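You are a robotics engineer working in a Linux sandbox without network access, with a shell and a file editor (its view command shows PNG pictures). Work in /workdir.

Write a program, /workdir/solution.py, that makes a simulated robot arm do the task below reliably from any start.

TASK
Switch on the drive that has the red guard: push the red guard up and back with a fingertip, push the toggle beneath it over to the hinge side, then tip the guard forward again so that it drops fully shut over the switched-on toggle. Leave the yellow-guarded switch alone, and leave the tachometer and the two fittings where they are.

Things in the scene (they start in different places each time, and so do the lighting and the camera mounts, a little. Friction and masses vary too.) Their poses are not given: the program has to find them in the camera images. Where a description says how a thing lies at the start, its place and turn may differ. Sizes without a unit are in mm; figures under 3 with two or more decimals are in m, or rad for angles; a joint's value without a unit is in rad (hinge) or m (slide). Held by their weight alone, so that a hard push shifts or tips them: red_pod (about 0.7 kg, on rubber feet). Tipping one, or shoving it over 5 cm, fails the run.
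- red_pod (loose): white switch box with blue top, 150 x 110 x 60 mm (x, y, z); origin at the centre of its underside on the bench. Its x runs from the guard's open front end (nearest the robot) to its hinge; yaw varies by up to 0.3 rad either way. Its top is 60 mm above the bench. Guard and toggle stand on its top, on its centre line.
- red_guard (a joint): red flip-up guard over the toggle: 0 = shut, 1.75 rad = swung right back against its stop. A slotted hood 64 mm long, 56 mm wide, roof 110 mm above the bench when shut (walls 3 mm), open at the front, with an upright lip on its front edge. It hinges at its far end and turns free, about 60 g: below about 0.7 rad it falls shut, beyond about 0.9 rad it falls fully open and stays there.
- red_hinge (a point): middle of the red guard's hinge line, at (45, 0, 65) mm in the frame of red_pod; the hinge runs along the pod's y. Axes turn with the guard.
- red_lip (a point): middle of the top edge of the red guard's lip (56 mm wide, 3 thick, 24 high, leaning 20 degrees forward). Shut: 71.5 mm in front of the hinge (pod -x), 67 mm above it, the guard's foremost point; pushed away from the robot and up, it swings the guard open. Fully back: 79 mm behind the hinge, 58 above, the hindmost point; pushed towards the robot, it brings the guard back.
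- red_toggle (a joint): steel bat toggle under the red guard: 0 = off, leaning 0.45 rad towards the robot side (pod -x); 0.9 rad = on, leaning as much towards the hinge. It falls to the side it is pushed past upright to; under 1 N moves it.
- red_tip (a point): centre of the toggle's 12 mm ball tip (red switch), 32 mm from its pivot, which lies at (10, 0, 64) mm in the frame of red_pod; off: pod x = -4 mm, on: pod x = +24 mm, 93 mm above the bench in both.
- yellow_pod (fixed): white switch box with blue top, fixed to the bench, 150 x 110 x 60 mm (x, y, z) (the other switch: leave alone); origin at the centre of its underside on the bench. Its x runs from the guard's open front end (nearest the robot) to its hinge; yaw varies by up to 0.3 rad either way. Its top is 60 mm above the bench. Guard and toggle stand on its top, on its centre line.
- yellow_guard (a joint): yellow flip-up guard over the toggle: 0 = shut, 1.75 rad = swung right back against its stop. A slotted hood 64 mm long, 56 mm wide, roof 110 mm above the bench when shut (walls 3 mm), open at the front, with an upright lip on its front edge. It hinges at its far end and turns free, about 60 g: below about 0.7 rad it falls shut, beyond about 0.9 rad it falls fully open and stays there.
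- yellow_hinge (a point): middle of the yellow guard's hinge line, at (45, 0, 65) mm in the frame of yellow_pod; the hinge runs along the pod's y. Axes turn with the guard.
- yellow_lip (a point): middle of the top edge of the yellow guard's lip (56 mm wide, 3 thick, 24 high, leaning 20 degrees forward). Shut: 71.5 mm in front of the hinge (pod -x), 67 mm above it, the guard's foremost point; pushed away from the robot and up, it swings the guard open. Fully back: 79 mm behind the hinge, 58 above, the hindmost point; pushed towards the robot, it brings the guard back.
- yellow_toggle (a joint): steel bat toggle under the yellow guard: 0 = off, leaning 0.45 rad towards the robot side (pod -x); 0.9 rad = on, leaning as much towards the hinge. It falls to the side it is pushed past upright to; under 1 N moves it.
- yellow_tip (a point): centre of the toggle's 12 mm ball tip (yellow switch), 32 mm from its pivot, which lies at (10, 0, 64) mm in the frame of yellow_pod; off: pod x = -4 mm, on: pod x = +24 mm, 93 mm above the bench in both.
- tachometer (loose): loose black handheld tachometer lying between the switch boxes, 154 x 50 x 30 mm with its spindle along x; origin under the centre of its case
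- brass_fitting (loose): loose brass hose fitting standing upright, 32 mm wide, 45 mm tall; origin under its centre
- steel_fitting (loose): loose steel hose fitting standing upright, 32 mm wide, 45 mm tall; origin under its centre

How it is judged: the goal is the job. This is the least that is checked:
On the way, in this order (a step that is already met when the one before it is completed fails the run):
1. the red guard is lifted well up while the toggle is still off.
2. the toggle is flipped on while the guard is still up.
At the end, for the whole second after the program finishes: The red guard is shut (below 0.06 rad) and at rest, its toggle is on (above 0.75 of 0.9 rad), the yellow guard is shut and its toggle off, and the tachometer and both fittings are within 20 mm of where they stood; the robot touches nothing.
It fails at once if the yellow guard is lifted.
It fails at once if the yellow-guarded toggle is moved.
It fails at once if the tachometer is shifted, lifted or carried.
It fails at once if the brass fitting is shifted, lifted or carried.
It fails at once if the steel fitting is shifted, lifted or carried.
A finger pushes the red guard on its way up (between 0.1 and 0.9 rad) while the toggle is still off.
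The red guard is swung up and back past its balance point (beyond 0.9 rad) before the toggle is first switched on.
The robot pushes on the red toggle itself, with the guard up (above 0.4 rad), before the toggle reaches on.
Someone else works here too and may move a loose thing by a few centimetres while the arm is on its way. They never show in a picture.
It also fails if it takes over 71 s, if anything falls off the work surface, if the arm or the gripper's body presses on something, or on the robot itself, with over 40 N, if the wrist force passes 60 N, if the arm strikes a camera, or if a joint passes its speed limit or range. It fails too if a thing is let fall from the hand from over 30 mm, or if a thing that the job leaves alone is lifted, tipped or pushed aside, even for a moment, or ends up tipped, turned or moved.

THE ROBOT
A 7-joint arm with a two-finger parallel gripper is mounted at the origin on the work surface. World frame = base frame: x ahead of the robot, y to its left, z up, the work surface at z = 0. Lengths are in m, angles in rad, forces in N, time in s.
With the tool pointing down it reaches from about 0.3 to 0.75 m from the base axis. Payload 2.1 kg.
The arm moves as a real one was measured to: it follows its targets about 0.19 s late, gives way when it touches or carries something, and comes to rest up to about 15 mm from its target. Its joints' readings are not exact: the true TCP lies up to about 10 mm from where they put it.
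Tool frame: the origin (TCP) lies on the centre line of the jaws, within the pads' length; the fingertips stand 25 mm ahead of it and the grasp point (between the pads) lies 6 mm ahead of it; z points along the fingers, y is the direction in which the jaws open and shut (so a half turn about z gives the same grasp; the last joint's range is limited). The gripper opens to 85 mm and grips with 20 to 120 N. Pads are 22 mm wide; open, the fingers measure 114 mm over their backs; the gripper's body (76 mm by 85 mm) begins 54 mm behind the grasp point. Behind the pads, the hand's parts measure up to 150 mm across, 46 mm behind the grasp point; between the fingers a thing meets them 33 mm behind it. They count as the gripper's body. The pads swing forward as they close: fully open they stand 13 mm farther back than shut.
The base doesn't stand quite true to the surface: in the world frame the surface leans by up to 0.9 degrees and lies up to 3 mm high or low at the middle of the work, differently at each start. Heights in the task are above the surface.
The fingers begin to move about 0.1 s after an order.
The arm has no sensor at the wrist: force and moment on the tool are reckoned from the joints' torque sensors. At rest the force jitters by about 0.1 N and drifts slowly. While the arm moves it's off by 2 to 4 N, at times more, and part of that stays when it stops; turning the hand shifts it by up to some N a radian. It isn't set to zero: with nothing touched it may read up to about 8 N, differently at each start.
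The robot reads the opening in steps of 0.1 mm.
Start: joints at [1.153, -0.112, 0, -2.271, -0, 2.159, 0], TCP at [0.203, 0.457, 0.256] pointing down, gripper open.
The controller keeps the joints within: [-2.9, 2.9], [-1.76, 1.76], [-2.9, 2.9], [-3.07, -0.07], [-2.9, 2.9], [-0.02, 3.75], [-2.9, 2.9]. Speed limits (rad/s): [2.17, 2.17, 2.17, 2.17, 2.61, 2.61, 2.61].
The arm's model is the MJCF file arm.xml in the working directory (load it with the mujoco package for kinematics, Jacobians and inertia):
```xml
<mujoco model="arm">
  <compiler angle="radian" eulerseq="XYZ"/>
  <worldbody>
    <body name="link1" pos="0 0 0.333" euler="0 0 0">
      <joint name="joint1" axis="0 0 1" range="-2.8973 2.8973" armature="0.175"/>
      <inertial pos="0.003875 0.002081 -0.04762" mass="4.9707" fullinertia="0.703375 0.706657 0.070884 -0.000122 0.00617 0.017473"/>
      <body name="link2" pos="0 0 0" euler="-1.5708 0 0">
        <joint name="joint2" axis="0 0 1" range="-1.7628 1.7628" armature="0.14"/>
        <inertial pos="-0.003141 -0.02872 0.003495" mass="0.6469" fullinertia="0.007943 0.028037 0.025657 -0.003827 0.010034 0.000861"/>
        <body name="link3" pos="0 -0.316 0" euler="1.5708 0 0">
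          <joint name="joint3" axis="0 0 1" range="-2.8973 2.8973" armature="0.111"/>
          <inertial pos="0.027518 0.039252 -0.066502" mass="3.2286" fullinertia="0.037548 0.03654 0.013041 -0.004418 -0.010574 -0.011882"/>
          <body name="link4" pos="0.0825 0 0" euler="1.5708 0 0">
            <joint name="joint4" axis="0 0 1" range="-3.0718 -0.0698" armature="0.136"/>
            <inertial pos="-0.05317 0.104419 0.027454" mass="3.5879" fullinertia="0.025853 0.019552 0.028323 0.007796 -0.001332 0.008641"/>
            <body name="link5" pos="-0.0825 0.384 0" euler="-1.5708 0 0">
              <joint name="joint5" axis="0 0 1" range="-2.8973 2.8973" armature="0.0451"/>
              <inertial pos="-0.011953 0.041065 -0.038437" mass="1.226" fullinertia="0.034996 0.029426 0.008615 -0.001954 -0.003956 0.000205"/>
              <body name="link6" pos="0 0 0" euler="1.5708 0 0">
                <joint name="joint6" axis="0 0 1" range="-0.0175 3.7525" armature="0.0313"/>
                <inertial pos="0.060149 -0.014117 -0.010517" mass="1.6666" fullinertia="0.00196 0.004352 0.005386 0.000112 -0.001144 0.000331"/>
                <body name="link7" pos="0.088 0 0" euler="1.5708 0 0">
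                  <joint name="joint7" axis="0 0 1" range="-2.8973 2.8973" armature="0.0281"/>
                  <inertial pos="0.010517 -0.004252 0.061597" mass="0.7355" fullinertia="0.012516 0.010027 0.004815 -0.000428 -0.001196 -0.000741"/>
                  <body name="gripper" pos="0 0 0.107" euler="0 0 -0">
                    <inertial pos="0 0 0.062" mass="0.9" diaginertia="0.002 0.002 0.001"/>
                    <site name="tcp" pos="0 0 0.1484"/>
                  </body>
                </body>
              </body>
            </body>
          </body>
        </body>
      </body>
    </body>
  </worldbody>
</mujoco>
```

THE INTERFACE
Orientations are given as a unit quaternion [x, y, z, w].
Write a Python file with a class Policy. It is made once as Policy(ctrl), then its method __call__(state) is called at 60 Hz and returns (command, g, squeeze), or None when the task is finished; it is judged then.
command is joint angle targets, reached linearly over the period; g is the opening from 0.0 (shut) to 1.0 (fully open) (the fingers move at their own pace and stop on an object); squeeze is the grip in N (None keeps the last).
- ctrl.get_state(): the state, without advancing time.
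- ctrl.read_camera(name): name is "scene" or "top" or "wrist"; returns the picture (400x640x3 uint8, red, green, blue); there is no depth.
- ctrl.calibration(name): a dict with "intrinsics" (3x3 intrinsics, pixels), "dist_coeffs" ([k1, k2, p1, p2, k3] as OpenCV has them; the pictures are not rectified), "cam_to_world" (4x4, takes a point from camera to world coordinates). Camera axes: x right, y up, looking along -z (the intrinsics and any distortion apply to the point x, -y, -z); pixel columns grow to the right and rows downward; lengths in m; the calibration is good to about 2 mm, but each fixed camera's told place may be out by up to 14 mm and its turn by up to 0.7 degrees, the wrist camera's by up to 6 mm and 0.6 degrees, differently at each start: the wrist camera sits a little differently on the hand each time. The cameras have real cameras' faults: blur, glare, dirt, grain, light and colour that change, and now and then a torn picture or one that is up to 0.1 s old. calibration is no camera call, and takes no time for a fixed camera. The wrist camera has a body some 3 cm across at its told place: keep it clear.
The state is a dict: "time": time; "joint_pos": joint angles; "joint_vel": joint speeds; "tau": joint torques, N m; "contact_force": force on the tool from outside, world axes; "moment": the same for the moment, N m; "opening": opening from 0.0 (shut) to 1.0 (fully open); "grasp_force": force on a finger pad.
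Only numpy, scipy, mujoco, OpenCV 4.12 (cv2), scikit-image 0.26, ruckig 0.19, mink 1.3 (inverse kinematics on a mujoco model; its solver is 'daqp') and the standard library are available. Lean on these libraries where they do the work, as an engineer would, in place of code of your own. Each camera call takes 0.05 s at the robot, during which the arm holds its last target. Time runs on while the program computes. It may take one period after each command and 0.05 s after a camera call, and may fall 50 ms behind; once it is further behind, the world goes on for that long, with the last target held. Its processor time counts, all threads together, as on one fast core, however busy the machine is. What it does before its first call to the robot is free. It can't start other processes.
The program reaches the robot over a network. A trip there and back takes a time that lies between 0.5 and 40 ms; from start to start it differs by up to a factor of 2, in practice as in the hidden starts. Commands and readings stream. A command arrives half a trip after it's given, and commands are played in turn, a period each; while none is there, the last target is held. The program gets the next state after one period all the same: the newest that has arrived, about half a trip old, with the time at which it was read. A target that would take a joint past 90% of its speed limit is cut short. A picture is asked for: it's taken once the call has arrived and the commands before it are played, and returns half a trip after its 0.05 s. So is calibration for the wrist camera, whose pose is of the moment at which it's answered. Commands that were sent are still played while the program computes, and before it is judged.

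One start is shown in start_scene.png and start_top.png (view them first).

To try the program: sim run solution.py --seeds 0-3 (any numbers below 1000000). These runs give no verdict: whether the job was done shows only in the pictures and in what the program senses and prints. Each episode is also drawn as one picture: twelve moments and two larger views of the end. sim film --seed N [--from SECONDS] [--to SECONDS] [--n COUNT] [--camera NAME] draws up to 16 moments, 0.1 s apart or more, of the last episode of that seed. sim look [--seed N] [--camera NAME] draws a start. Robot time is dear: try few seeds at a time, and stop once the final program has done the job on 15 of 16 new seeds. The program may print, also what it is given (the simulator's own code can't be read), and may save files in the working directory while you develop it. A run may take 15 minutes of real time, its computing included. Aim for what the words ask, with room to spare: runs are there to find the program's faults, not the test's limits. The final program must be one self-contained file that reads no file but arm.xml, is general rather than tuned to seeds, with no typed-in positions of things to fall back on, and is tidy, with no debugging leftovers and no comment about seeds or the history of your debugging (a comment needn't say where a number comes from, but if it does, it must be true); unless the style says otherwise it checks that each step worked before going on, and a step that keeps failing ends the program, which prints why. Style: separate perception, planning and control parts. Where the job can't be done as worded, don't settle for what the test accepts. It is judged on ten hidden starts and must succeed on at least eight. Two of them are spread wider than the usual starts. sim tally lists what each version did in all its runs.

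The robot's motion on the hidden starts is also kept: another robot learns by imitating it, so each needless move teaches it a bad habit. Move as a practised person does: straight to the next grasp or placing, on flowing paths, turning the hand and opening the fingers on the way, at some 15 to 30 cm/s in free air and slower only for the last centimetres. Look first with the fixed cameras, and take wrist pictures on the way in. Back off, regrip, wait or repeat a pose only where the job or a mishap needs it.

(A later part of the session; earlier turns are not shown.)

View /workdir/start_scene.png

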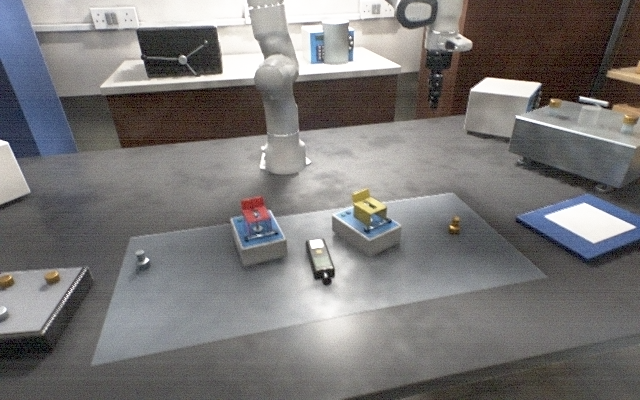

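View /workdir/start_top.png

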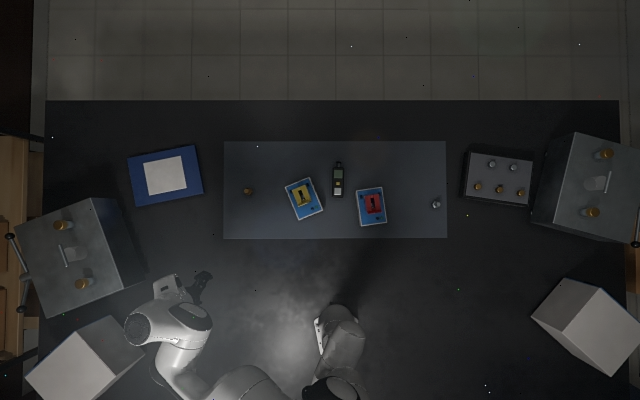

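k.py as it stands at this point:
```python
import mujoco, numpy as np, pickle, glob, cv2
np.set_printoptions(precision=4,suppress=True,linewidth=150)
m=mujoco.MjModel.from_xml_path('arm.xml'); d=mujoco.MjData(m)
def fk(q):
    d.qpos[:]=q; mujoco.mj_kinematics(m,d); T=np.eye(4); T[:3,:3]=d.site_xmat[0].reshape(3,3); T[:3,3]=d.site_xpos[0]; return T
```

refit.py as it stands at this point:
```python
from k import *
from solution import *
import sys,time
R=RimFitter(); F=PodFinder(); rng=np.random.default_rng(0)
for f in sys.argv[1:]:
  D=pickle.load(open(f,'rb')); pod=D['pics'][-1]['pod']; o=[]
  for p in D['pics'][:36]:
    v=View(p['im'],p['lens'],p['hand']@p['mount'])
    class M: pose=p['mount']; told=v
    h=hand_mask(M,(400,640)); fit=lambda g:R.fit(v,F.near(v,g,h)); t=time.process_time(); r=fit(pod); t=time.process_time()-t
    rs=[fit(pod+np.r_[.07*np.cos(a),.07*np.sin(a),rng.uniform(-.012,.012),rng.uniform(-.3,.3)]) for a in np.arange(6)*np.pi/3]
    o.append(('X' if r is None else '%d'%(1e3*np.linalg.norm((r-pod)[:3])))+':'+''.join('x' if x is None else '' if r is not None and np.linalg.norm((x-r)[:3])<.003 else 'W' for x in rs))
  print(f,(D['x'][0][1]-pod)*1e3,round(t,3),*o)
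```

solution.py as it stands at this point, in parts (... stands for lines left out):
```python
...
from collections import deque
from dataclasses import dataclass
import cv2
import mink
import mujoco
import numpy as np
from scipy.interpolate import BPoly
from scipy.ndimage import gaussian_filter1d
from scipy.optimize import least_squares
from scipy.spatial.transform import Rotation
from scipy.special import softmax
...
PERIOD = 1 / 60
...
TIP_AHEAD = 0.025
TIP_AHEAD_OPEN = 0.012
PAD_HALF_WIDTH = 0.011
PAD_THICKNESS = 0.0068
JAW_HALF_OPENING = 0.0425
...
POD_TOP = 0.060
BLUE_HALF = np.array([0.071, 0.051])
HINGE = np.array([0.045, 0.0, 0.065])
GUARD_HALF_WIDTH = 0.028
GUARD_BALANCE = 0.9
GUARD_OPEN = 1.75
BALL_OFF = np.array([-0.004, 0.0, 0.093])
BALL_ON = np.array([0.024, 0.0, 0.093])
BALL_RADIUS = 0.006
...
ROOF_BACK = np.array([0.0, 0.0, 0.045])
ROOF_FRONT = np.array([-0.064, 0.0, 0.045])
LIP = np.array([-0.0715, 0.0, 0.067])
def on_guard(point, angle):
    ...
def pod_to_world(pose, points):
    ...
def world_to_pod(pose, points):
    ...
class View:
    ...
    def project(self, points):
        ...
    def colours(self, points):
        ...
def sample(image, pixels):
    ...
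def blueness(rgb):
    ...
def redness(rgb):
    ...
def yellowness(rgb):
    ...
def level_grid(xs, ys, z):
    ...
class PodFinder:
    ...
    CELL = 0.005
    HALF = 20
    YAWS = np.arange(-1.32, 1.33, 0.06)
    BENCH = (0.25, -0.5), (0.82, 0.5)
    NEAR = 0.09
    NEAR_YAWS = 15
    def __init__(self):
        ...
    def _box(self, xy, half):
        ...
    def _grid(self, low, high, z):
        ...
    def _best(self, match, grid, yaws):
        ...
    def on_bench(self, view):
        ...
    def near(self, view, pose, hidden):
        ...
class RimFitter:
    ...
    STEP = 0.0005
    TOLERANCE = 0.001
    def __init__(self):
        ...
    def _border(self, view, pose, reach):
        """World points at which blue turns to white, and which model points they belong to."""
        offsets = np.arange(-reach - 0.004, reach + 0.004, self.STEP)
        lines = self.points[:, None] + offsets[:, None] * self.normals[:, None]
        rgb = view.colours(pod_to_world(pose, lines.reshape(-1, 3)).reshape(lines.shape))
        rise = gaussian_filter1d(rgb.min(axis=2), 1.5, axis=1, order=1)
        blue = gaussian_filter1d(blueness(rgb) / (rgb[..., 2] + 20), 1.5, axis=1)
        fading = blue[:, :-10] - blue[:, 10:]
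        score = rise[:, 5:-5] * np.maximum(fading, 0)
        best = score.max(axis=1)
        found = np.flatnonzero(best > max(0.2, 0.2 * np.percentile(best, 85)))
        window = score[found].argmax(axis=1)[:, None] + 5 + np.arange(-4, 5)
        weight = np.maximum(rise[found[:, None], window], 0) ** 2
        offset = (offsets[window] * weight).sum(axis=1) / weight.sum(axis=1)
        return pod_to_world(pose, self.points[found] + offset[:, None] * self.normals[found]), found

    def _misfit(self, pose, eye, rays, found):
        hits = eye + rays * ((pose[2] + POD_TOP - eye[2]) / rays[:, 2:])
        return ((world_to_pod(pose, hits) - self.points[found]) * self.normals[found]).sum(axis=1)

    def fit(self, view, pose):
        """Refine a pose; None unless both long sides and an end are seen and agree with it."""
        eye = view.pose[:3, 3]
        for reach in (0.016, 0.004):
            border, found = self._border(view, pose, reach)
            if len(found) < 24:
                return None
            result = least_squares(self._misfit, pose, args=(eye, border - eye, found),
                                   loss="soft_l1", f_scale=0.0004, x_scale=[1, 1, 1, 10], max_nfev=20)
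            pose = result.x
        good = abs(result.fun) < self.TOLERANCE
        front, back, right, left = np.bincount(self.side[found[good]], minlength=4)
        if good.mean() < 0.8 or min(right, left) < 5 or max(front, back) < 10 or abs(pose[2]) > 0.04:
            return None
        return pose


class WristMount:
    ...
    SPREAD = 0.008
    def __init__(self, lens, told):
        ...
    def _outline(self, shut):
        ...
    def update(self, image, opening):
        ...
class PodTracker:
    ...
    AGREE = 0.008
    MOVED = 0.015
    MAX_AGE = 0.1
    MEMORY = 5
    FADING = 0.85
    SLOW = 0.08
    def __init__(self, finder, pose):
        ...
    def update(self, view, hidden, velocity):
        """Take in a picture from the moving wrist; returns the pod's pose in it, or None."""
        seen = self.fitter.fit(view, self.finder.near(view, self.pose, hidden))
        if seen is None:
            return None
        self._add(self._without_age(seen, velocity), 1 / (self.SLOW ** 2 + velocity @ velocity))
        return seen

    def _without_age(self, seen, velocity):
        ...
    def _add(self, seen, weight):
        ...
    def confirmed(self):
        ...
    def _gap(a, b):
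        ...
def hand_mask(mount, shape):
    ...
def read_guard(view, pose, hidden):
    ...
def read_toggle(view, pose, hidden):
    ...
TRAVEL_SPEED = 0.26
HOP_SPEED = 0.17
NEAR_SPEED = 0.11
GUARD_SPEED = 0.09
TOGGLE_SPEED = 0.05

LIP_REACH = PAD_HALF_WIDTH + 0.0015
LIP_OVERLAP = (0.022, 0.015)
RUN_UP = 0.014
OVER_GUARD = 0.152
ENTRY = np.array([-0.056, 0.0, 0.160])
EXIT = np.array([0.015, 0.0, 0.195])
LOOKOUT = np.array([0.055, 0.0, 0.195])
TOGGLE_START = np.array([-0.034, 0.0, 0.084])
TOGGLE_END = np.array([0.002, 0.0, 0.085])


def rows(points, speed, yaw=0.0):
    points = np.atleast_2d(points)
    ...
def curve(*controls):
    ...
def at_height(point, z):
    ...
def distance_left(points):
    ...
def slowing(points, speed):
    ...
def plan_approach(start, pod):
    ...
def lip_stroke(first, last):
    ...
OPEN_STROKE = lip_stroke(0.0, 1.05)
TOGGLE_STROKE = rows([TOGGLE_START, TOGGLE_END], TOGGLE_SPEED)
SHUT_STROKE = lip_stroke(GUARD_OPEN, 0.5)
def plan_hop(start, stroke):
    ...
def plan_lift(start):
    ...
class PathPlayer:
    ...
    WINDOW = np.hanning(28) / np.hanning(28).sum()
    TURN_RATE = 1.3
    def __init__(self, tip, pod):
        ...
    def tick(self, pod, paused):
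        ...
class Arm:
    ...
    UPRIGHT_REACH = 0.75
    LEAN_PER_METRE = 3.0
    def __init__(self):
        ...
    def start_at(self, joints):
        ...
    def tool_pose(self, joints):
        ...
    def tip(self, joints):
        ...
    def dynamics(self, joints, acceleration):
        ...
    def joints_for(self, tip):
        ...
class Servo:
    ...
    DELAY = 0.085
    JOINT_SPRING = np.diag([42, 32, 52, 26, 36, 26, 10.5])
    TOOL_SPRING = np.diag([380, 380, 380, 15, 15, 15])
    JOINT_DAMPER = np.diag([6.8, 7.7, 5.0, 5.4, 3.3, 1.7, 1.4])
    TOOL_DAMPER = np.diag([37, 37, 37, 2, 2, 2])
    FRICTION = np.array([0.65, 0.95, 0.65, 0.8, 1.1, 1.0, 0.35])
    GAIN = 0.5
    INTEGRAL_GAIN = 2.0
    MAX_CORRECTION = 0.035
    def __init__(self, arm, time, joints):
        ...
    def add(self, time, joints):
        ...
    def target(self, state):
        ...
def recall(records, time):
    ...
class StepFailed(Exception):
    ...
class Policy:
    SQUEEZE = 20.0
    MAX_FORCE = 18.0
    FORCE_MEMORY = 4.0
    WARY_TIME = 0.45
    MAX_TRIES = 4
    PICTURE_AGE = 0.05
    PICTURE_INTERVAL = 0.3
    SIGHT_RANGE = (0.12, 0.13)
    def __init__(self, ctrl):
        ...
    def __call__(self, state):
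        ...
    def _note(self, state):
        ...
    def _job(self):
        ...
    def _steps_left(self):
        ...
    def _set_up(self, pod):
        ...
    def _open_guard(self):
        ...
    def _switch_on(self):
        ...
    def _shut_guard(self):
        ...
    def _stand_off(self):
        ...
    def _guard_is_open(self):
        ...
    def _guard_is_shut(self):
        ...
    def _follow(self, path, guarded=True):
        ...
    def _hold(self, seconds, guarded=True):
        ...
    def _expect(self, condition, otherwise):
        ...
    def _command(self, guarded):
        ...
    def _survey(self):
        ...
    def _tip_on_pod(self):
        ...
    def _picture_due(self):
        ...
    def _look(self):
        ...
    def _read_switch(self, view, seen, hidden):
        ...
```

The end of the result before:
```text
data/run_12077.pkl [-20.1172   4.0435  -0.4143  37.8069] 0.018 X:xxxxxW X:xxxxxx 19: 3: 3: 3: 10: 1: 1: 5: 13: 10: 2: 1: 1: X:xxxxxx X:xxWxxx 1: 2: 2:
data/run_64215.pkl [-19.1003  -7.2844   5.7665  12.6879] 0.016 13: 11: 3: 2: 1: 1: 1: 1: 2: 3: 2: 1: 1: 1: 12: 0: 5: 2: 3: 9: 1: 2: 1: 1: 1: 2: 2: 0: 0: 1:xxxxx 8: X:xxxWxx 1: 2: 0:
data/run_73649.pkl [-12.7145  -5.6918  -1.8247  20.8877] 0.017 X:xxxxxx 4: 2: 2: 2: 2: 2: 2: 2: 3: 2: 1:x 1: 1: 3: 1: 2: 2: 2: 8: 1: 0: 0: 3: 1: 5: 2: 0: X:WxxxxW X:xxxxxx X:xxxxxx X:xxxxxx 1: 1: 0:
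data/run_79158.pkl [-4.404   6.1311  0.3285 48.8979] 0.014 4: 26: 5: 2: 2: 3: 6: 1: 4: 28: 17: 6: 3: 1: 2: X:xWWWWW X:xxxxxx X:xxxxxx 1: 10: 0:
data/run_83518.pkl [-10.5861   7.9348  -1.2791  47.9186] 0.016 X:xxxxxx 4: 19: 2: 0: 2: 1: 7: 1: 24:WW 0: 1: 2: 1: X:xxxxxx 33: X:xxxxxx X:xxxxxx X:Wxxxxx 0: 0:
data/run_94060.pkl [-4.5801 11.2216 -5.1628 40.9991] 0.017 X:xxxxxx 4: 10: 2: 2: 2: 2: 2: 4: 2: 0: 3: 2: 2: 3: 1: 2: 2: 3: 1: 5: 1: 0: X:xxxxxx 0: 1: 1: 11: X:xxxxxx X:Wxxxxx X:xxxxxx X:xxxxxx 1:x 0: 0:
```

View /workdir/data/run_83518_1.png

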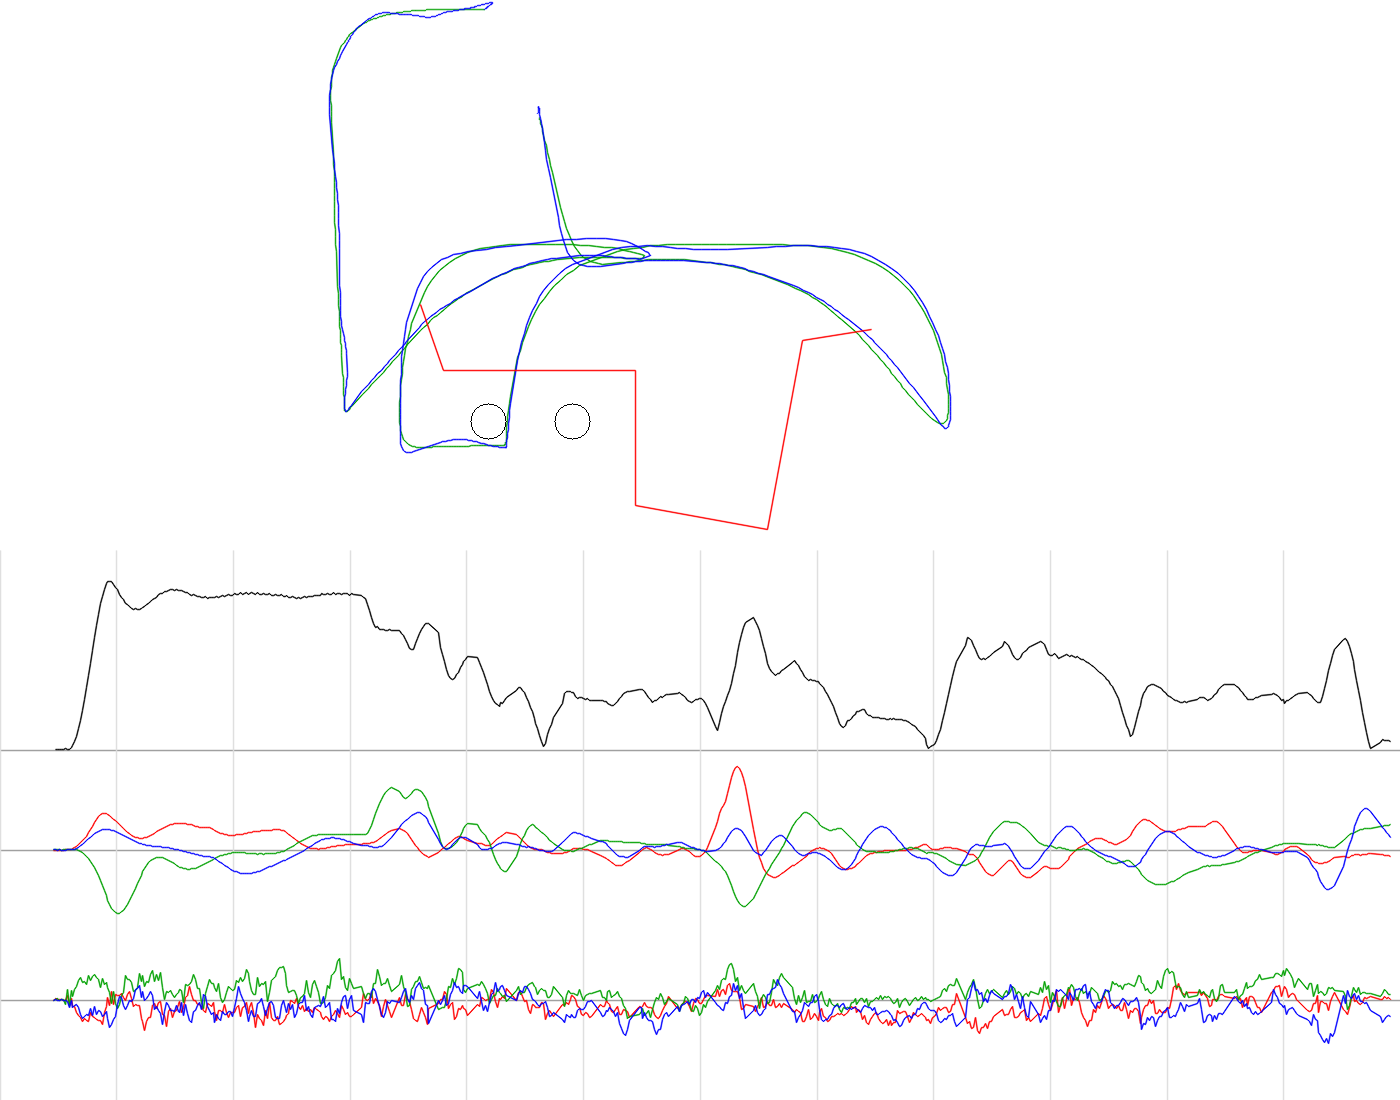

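```bash
cd /workdir; cat > t2.py <<'E'
from k import *
from solution import *
R=RimFitter(); F=PodFinder(); I=[]
for f,i in (('79158',9),('79158',10),('83518',9),('83518',14),('94060',23),('73649',28)):
  D=pickle.load(open(f'data/run_{f}.pkl','rb'))
  p=D['pics'][i]; v=View(p['im'],p['lens'],p['hand']@p['mount']); pod=D['pics'][-1]['pod']; eye=v.pose[:3,3]
  class M: pose=p['mount']; told=v
  c=F.near(v,pod,hand_mask(M,(400,640))); r=R.fit(v,c); print((c-pod)*1e3,None if r is None else (r-pod)*1e3, R.fit(v,pod))
  a=p['im'][...,::-1].copy()
  for x,col in ((c,(0,0,255)),(r,(0,255,0))):
    if x is not None:
      for u in v.project(pod_to_world(x,R.points)): cv2.circle(a,tuple(np.int32(u)),1,col,-1)
  I.append(a)
cv2.imwrite('z0.png',np.vstack([np.hstack(I[:3]),np.hstack(I[3:])]))
E
python t2.py
```

View /workdir/z0.png

```text
[-25.     -10.       0.      18.8979] [-26.0185 -11.6032   0.4336  -0.0263] [ 0.429  -0.1526  0.0005  0.4579]
[-15.      -5.       0.      18.8979] [-16.5176  -6.3001  -1.7338  -0.4889] [ 0.4129 -0.1599 -0.0021  0.4606]
[-20.     -15.       0.     -12.0814] [-19.5721 -14.2934   0.0755   0.2703] [ 0.6606 -0.1047  0.0021  0.6693]
[-25.     -15.       0.     -12.0814] None [ 0.6557 -0.1063  0.0011  0.6732]
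[-20.      15.       0.     -19.0009] None [ 0.5936 -0.2746  0.005  -0.5845]
[-25.       5.       0.      20.8877] None [ 0.5229  0.1867  0.0007 -0.201 ]
```

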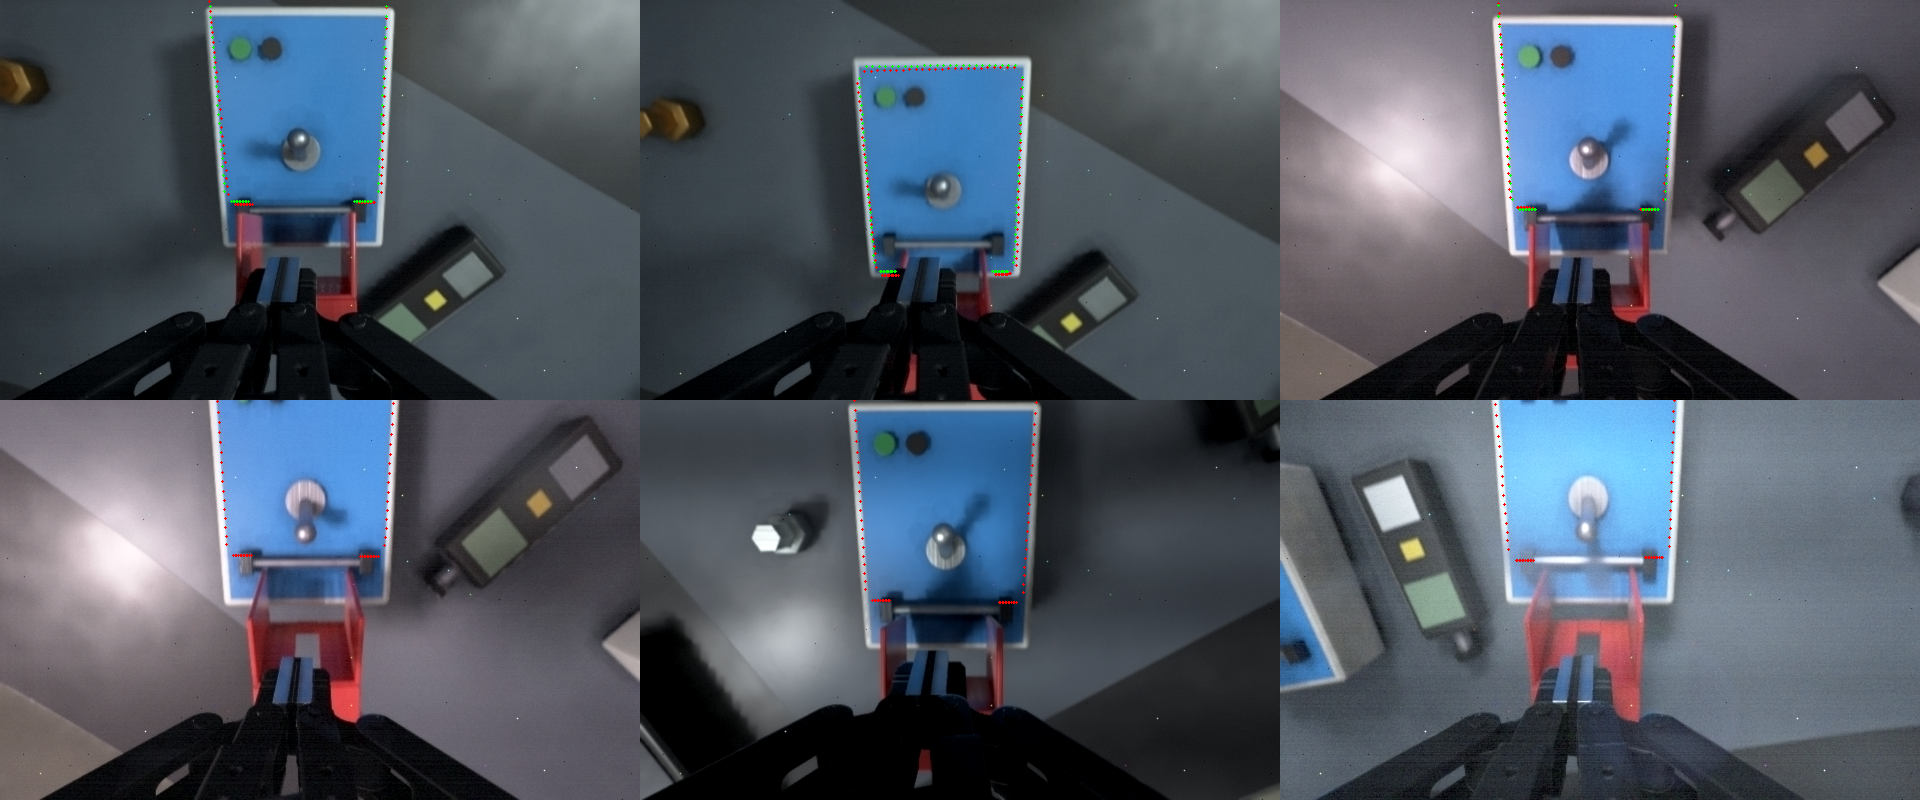

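```bash
cd /workdir; python - <<'E'
s=open('solution.py').read()
def rep(a,b):
    global s
    assert a in s,a
    s=s.replace(a,b)
rep('''        score = rise[:, 5:-5] * np.maximum(fading, 0)
''','''        green = gaussian_filter1d(rgb[..., 1], 1.5, axis=1)
        no_darker = green[:, 9:-1] > 0.93 * green[:, :-10]
        score = rise[:, 5:-5] * np.maximum(fading, 0) * no_darker
''')
rep('''    def fit(self, view, pose):
        """Refine a pose; None unless both long sides and an end are seen and agree with it."""''','''    def fit(self, view, pose, either_end):
        """Refine a pose; None unless both long sides and the front (or either) end agree with it."""''')
rep('''        if good.mean() < 0.8 or min(right, left) < 5 or max(front, back) < 10 or''','''        end = max(front, back) if either_end else front
        if good.mean() < 0.8 or min(right, left) < 5 or end < 10 or''')
rep('''        seen = self.fitter.fit(view, self.finder.near(view, self.pose, hidden))
''','''        seen = self.fitter.fit(view, self.pose, either_end=bool(self.sightings))
        if seen is None:
            seen = self.fitter.fit(view, self.finder.near(view, self.pose, hidden), either_end=False)
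''')
rep("[0.055, 0.0, 0.195]","[0.035, 0.0, 0.210]")
open('solution.py','w').write(s)
s=open('refit.py').read()
s=s.replace("for f in sys","def fit(g):\n  T=PodTracker(F,g); T.sightings=[g]; T.weights=[1]; return T.update(v,h,np.zeros(3))\nfor f in sys").replace("fit=lambda g:R.fit(v,F.near(v,g,h)); ","").replace(".07*","d*").replace("for a in np.arange(6)*np.pi/3","for d in (.026,.065) for a in np.arange(6)*np.pi/3+pod[3]")
open('refit.py','w').write(s)
E
python refit.py data/run*.pkl | sed 's/xxxxxxxxxxxx//g'
cat > summ.py <<'E'
from k import *
from solution import *
import re
np.set_printoptions(precision=1,suppress=True,linewidth=200)
txt=open('out.txt').read(); A=Arm(); I=[]
for seed,f in re.findall(r'seed (\d+):.*?(data/run_\d+.pkl)',txt,re.S):
    D=pickle.load(open(f,'rb')); pics=D['pics']; good=[p for p in pics if p['seen'] is not None]
    t=np.array([s['time'] for s,_ in D['log']]); W=np.array([A.tip(s['joint_pos'])[:3] for s,_ in D['log']]); v=np.linalg.norm(W[3:]-W[:-3],axis=1)/(t[3:]-t[:-3])
    near=np.median([p['seen'] for p in good if p['tip'][2]<.135][-4:],axis=0); P=world_to_pod(near,W); k=(P[:,2]<.092)&(abs(P[:,0]+.005)<.018)
    print(seed,f,'survey',(D['x'][0][1]-near)*1e3,'end',(good[-1]['seen']-near)*1e3,'pics %d/%d'%(len(good),len(pics)),'push',P[k].min(0)[1:]*1e3,P[k].max(0)*1e3,'vmax %.2f still %.2f'%(v.max(),(v<.015).sum()/60),'mount',(pics[-1]['mount']-pics[-1]['told'])[:3,3]*1e3)
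    op=[p for p in good if p['on'] is False] or good; on=[p for p in good if p['on']] or good; row=[]
    for p in (op[0],on[0],pics[-1]):
        a=p['im'][:310,200:410,::-1].copy(); cv2.putText(a,'%s %.1f'%(seed,p['t']),(5,20),0,.6,(0,255,0),2); row.append(a)
    I.append(np.hstack(row))
while len(I)%3: I.append(I[0]*0)
cv2.imwrite('z0.png',np.vstack([np.hstack(I[i:i+3]) for i in range(0,len(I),3)]))
E
cat solution.py logger.txt > dev.py; sim run dev.py --seeds 5,9,12,17,23,28 | tee out.txt; python summ.py
```

View /workdir/z0.png

```text
data/run_12077.pkl [-20.1172   4.0435  -0.4143  37.8069] 0.008 17:xxxxxWxxx X: 19: 3: 3: 3: 10: 1: 1: 5:W 13:W 10: 2:W 1:W 1:xxxxxxxxxxx X: X: 1: 2: 2:
data/run_64215.pkl [-19.1003  -7.2844   5.7665  12.6879] 0.007 13:W 11: 3: 2: 1: 1: 1: 1: 2: 3: 2: 1: 1: 1: 12: 0: 5: 2: 3: 9: 1: 2: 1:W 1:W 1:W 2: 2:W 0: 0:xxxxxxxxxxx 1: 8: 5:xxxxxxxxxxx 1: 2: 0:
data/run_73649.pkl [-12.7145  -5.6918  -1.8247  20.8877] 0.007 X: 4: 2: 2: 2: 2: 2: 2: 2: 3: 2: 1: 1: 1: 3: 1: 2: 2: 2: 8: 1: 0: 0: 3: 1:W 5: 2:W 0:W 1:xxxxxxxxxxx X: X: X: 1: 1: 0:
data/run_79158.pkl [-4.404   6.1311  0.3285 48.8979] 0.007 4: 26: 5: 2: 2: 3: 6: 1: 4: 1:xxxxxxxxxx 17: 6: 3: 1:WW 2:xxxxxxxx X: X: X: 1: 10: 0:
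data/run_83518.pkl [-10.5861   7.9348  -1.2791  47.9186] 0.007 X: 4: 19: 2: 0: 2: 1: 7: 1: 4:Wxxxx 0:W 1: 2:W 1:W 2:xxxxxxxxxxx X: X:xxWxxxxxxxxx X: 7:xxxxxxxxx 0: 0:
data/run_94060.pkl [-4.5801 11.2216 -5.1628 40.9991] 0.007 X: 4: 10: 2: 2: 2: 2: 2: 4: 2: 0: 3: 2: 2: 3: 1: 2: 3: 3: 1: 5: 1: 0: 4:xxxxxxxxx 0:W 1: 1: 11: 2:xxxxxxxxxxx X: X: X: 1:x 0: 0:
seed 5: ran (12.75 s, 0.27 s of it while the program computed)
  peaks (forces smoothed over 0.04 s; joint_speed as a share of its limit): {'wrist_N': 2.77, 'joint_speed': 0.44}
  printed:
    Done: the toggle is on and the red guard is shut.
    data/run_55758.pkl
seed 9: ran (12.53 s, 0.28 s of it while the program computed)
  peaks (forces smoothed over 0.04 s; joint_speed as a share of its limit): {'wrist_N': 2.14, 'joint_speed': 0.39}
  printed:
    Done: the toggle is on and the red guard is shut.
    data/run_27945.pkl
seed 12: ran (13.25 s, 0.26 s of it while the program computed)
  peaks (forces smoothed over 0.04 s; joint_speed as a share of its limit): {'wrist_N': 2.22, 'joint_speed': 0.51}
  printed:
    Done: the toggle is on and the red guard is shut.
    data/run_94060.pkl
seed 17: ran (11.85 s, 0.24 s of it while the program computed)
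  peaks (forces smoothed over 0.04 s; joint_speed as a share of its limit): {'wrist_N': 2.05, 'joint_speed': 0.51}
  printed:
    Done: the toggle is on and the red guard is shut.
    data/run_99233.pkl
seed 23: ran (16.35 s, 0.21 s of it while the program computed)
  peaks (forces smoothed over 0.04 s; joint_speed as a share of its limit): {'wrist_N': 3.04, 'joint_speed': 0.34}
  printed:
    At 4.3 s: the wrist camera does not find the red switch.
    Done: the toggle is on and the red guard is shut.
    data/run_84795.pkl
seed 28: ran (21.82 s, 0.21 s of it while the program computed)
  peaks (forces smoothed over 0.04 s; joint_speed as a share of its limit): {'wrist_N': 2.62, 'joint_speed': 0.3}
  printed:
    At 6.7 s: the guard is not seen to be open.
    At 14.8 s: the toggle is not seen to be on.
    Done: the toggle is on and the red guard is shut.
    data/run_73207.pkl
seed 5 drawn, picture: /workdir/pics/film_19_5.png
seed 9 drawn, picture: /workdir/pics/film_19_9.png
seed 12 drawn, picture: /workdir/pics/film_19_12.png
seed 17 drawn, picture: /workdir/pics/film_19_17.png
seed 23 drawn, picture: /workdir/pics/film_19_23.png
seed 28 drawn, picture: /workdir/pics/film_19_28.png
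6 run
5 data/run_55758.pkl survey [-10.3  -1.9   4.2  19.3] end [ 0.5  1.7 -0.  -0.8] pics 17/18 push [ 1.4 83.4] [ 2.8  2.3 91.5] vmax 0.28 still 0.48 mount [ 3.2  0.8 -0.9]
9 data/run_27945.pkl survey [-5.2  3.3  1.4 34.3] end [-1.1  1.7 -1.1  1.5] pics 17/17 push [ 0.8 83.7] [ 3.1  2.3 90.3] vmax 0.28 still 0.33 mount [-1.3  1.6  2.7]
12 data/run_94060.pkl survey [-3.1 11.8 -4.8 42.9] end [1.6 0.5 0.  1.4] pics 16/17 push [ 1.4 84.1] [ 3.   2.  90.5] vmax 0.28 still 0.33 mount [ 0.8 -0.8  4.7]
17 data/run_99233.pkl survey [-16.9  11.   -4.   15.3] end [-0.7  2.4 -0.1 -0.3] pics 16/17 push [ 1.5 83.9] [ 2.8  2.6 91.8] vmax 0.27 still 0.32 mount [ 2.4 -1.6  4.7]
23 data/run_84795.pkl survey [-11.3  -0.6   1.   16.5] end [ 1.3  1.7 -1.1  5.1] pics 19/31 push [ 1.7 84.2] [ 1.2  2.8 90.5] vmax 0.28 still 2.12 mount [-2.5  0.   6. ]
28 data/run_73207.pkl survey [-13.3  13.3  -1.5  35.6] end [-0.1  1.6  0.1 -1. ] pics 43/44 push [ 2.2 84.2] [ 1.8  2.9 90.7] vmax 0.28 still 3.92 mount [ 1.5 -3.2 -1.1]
```

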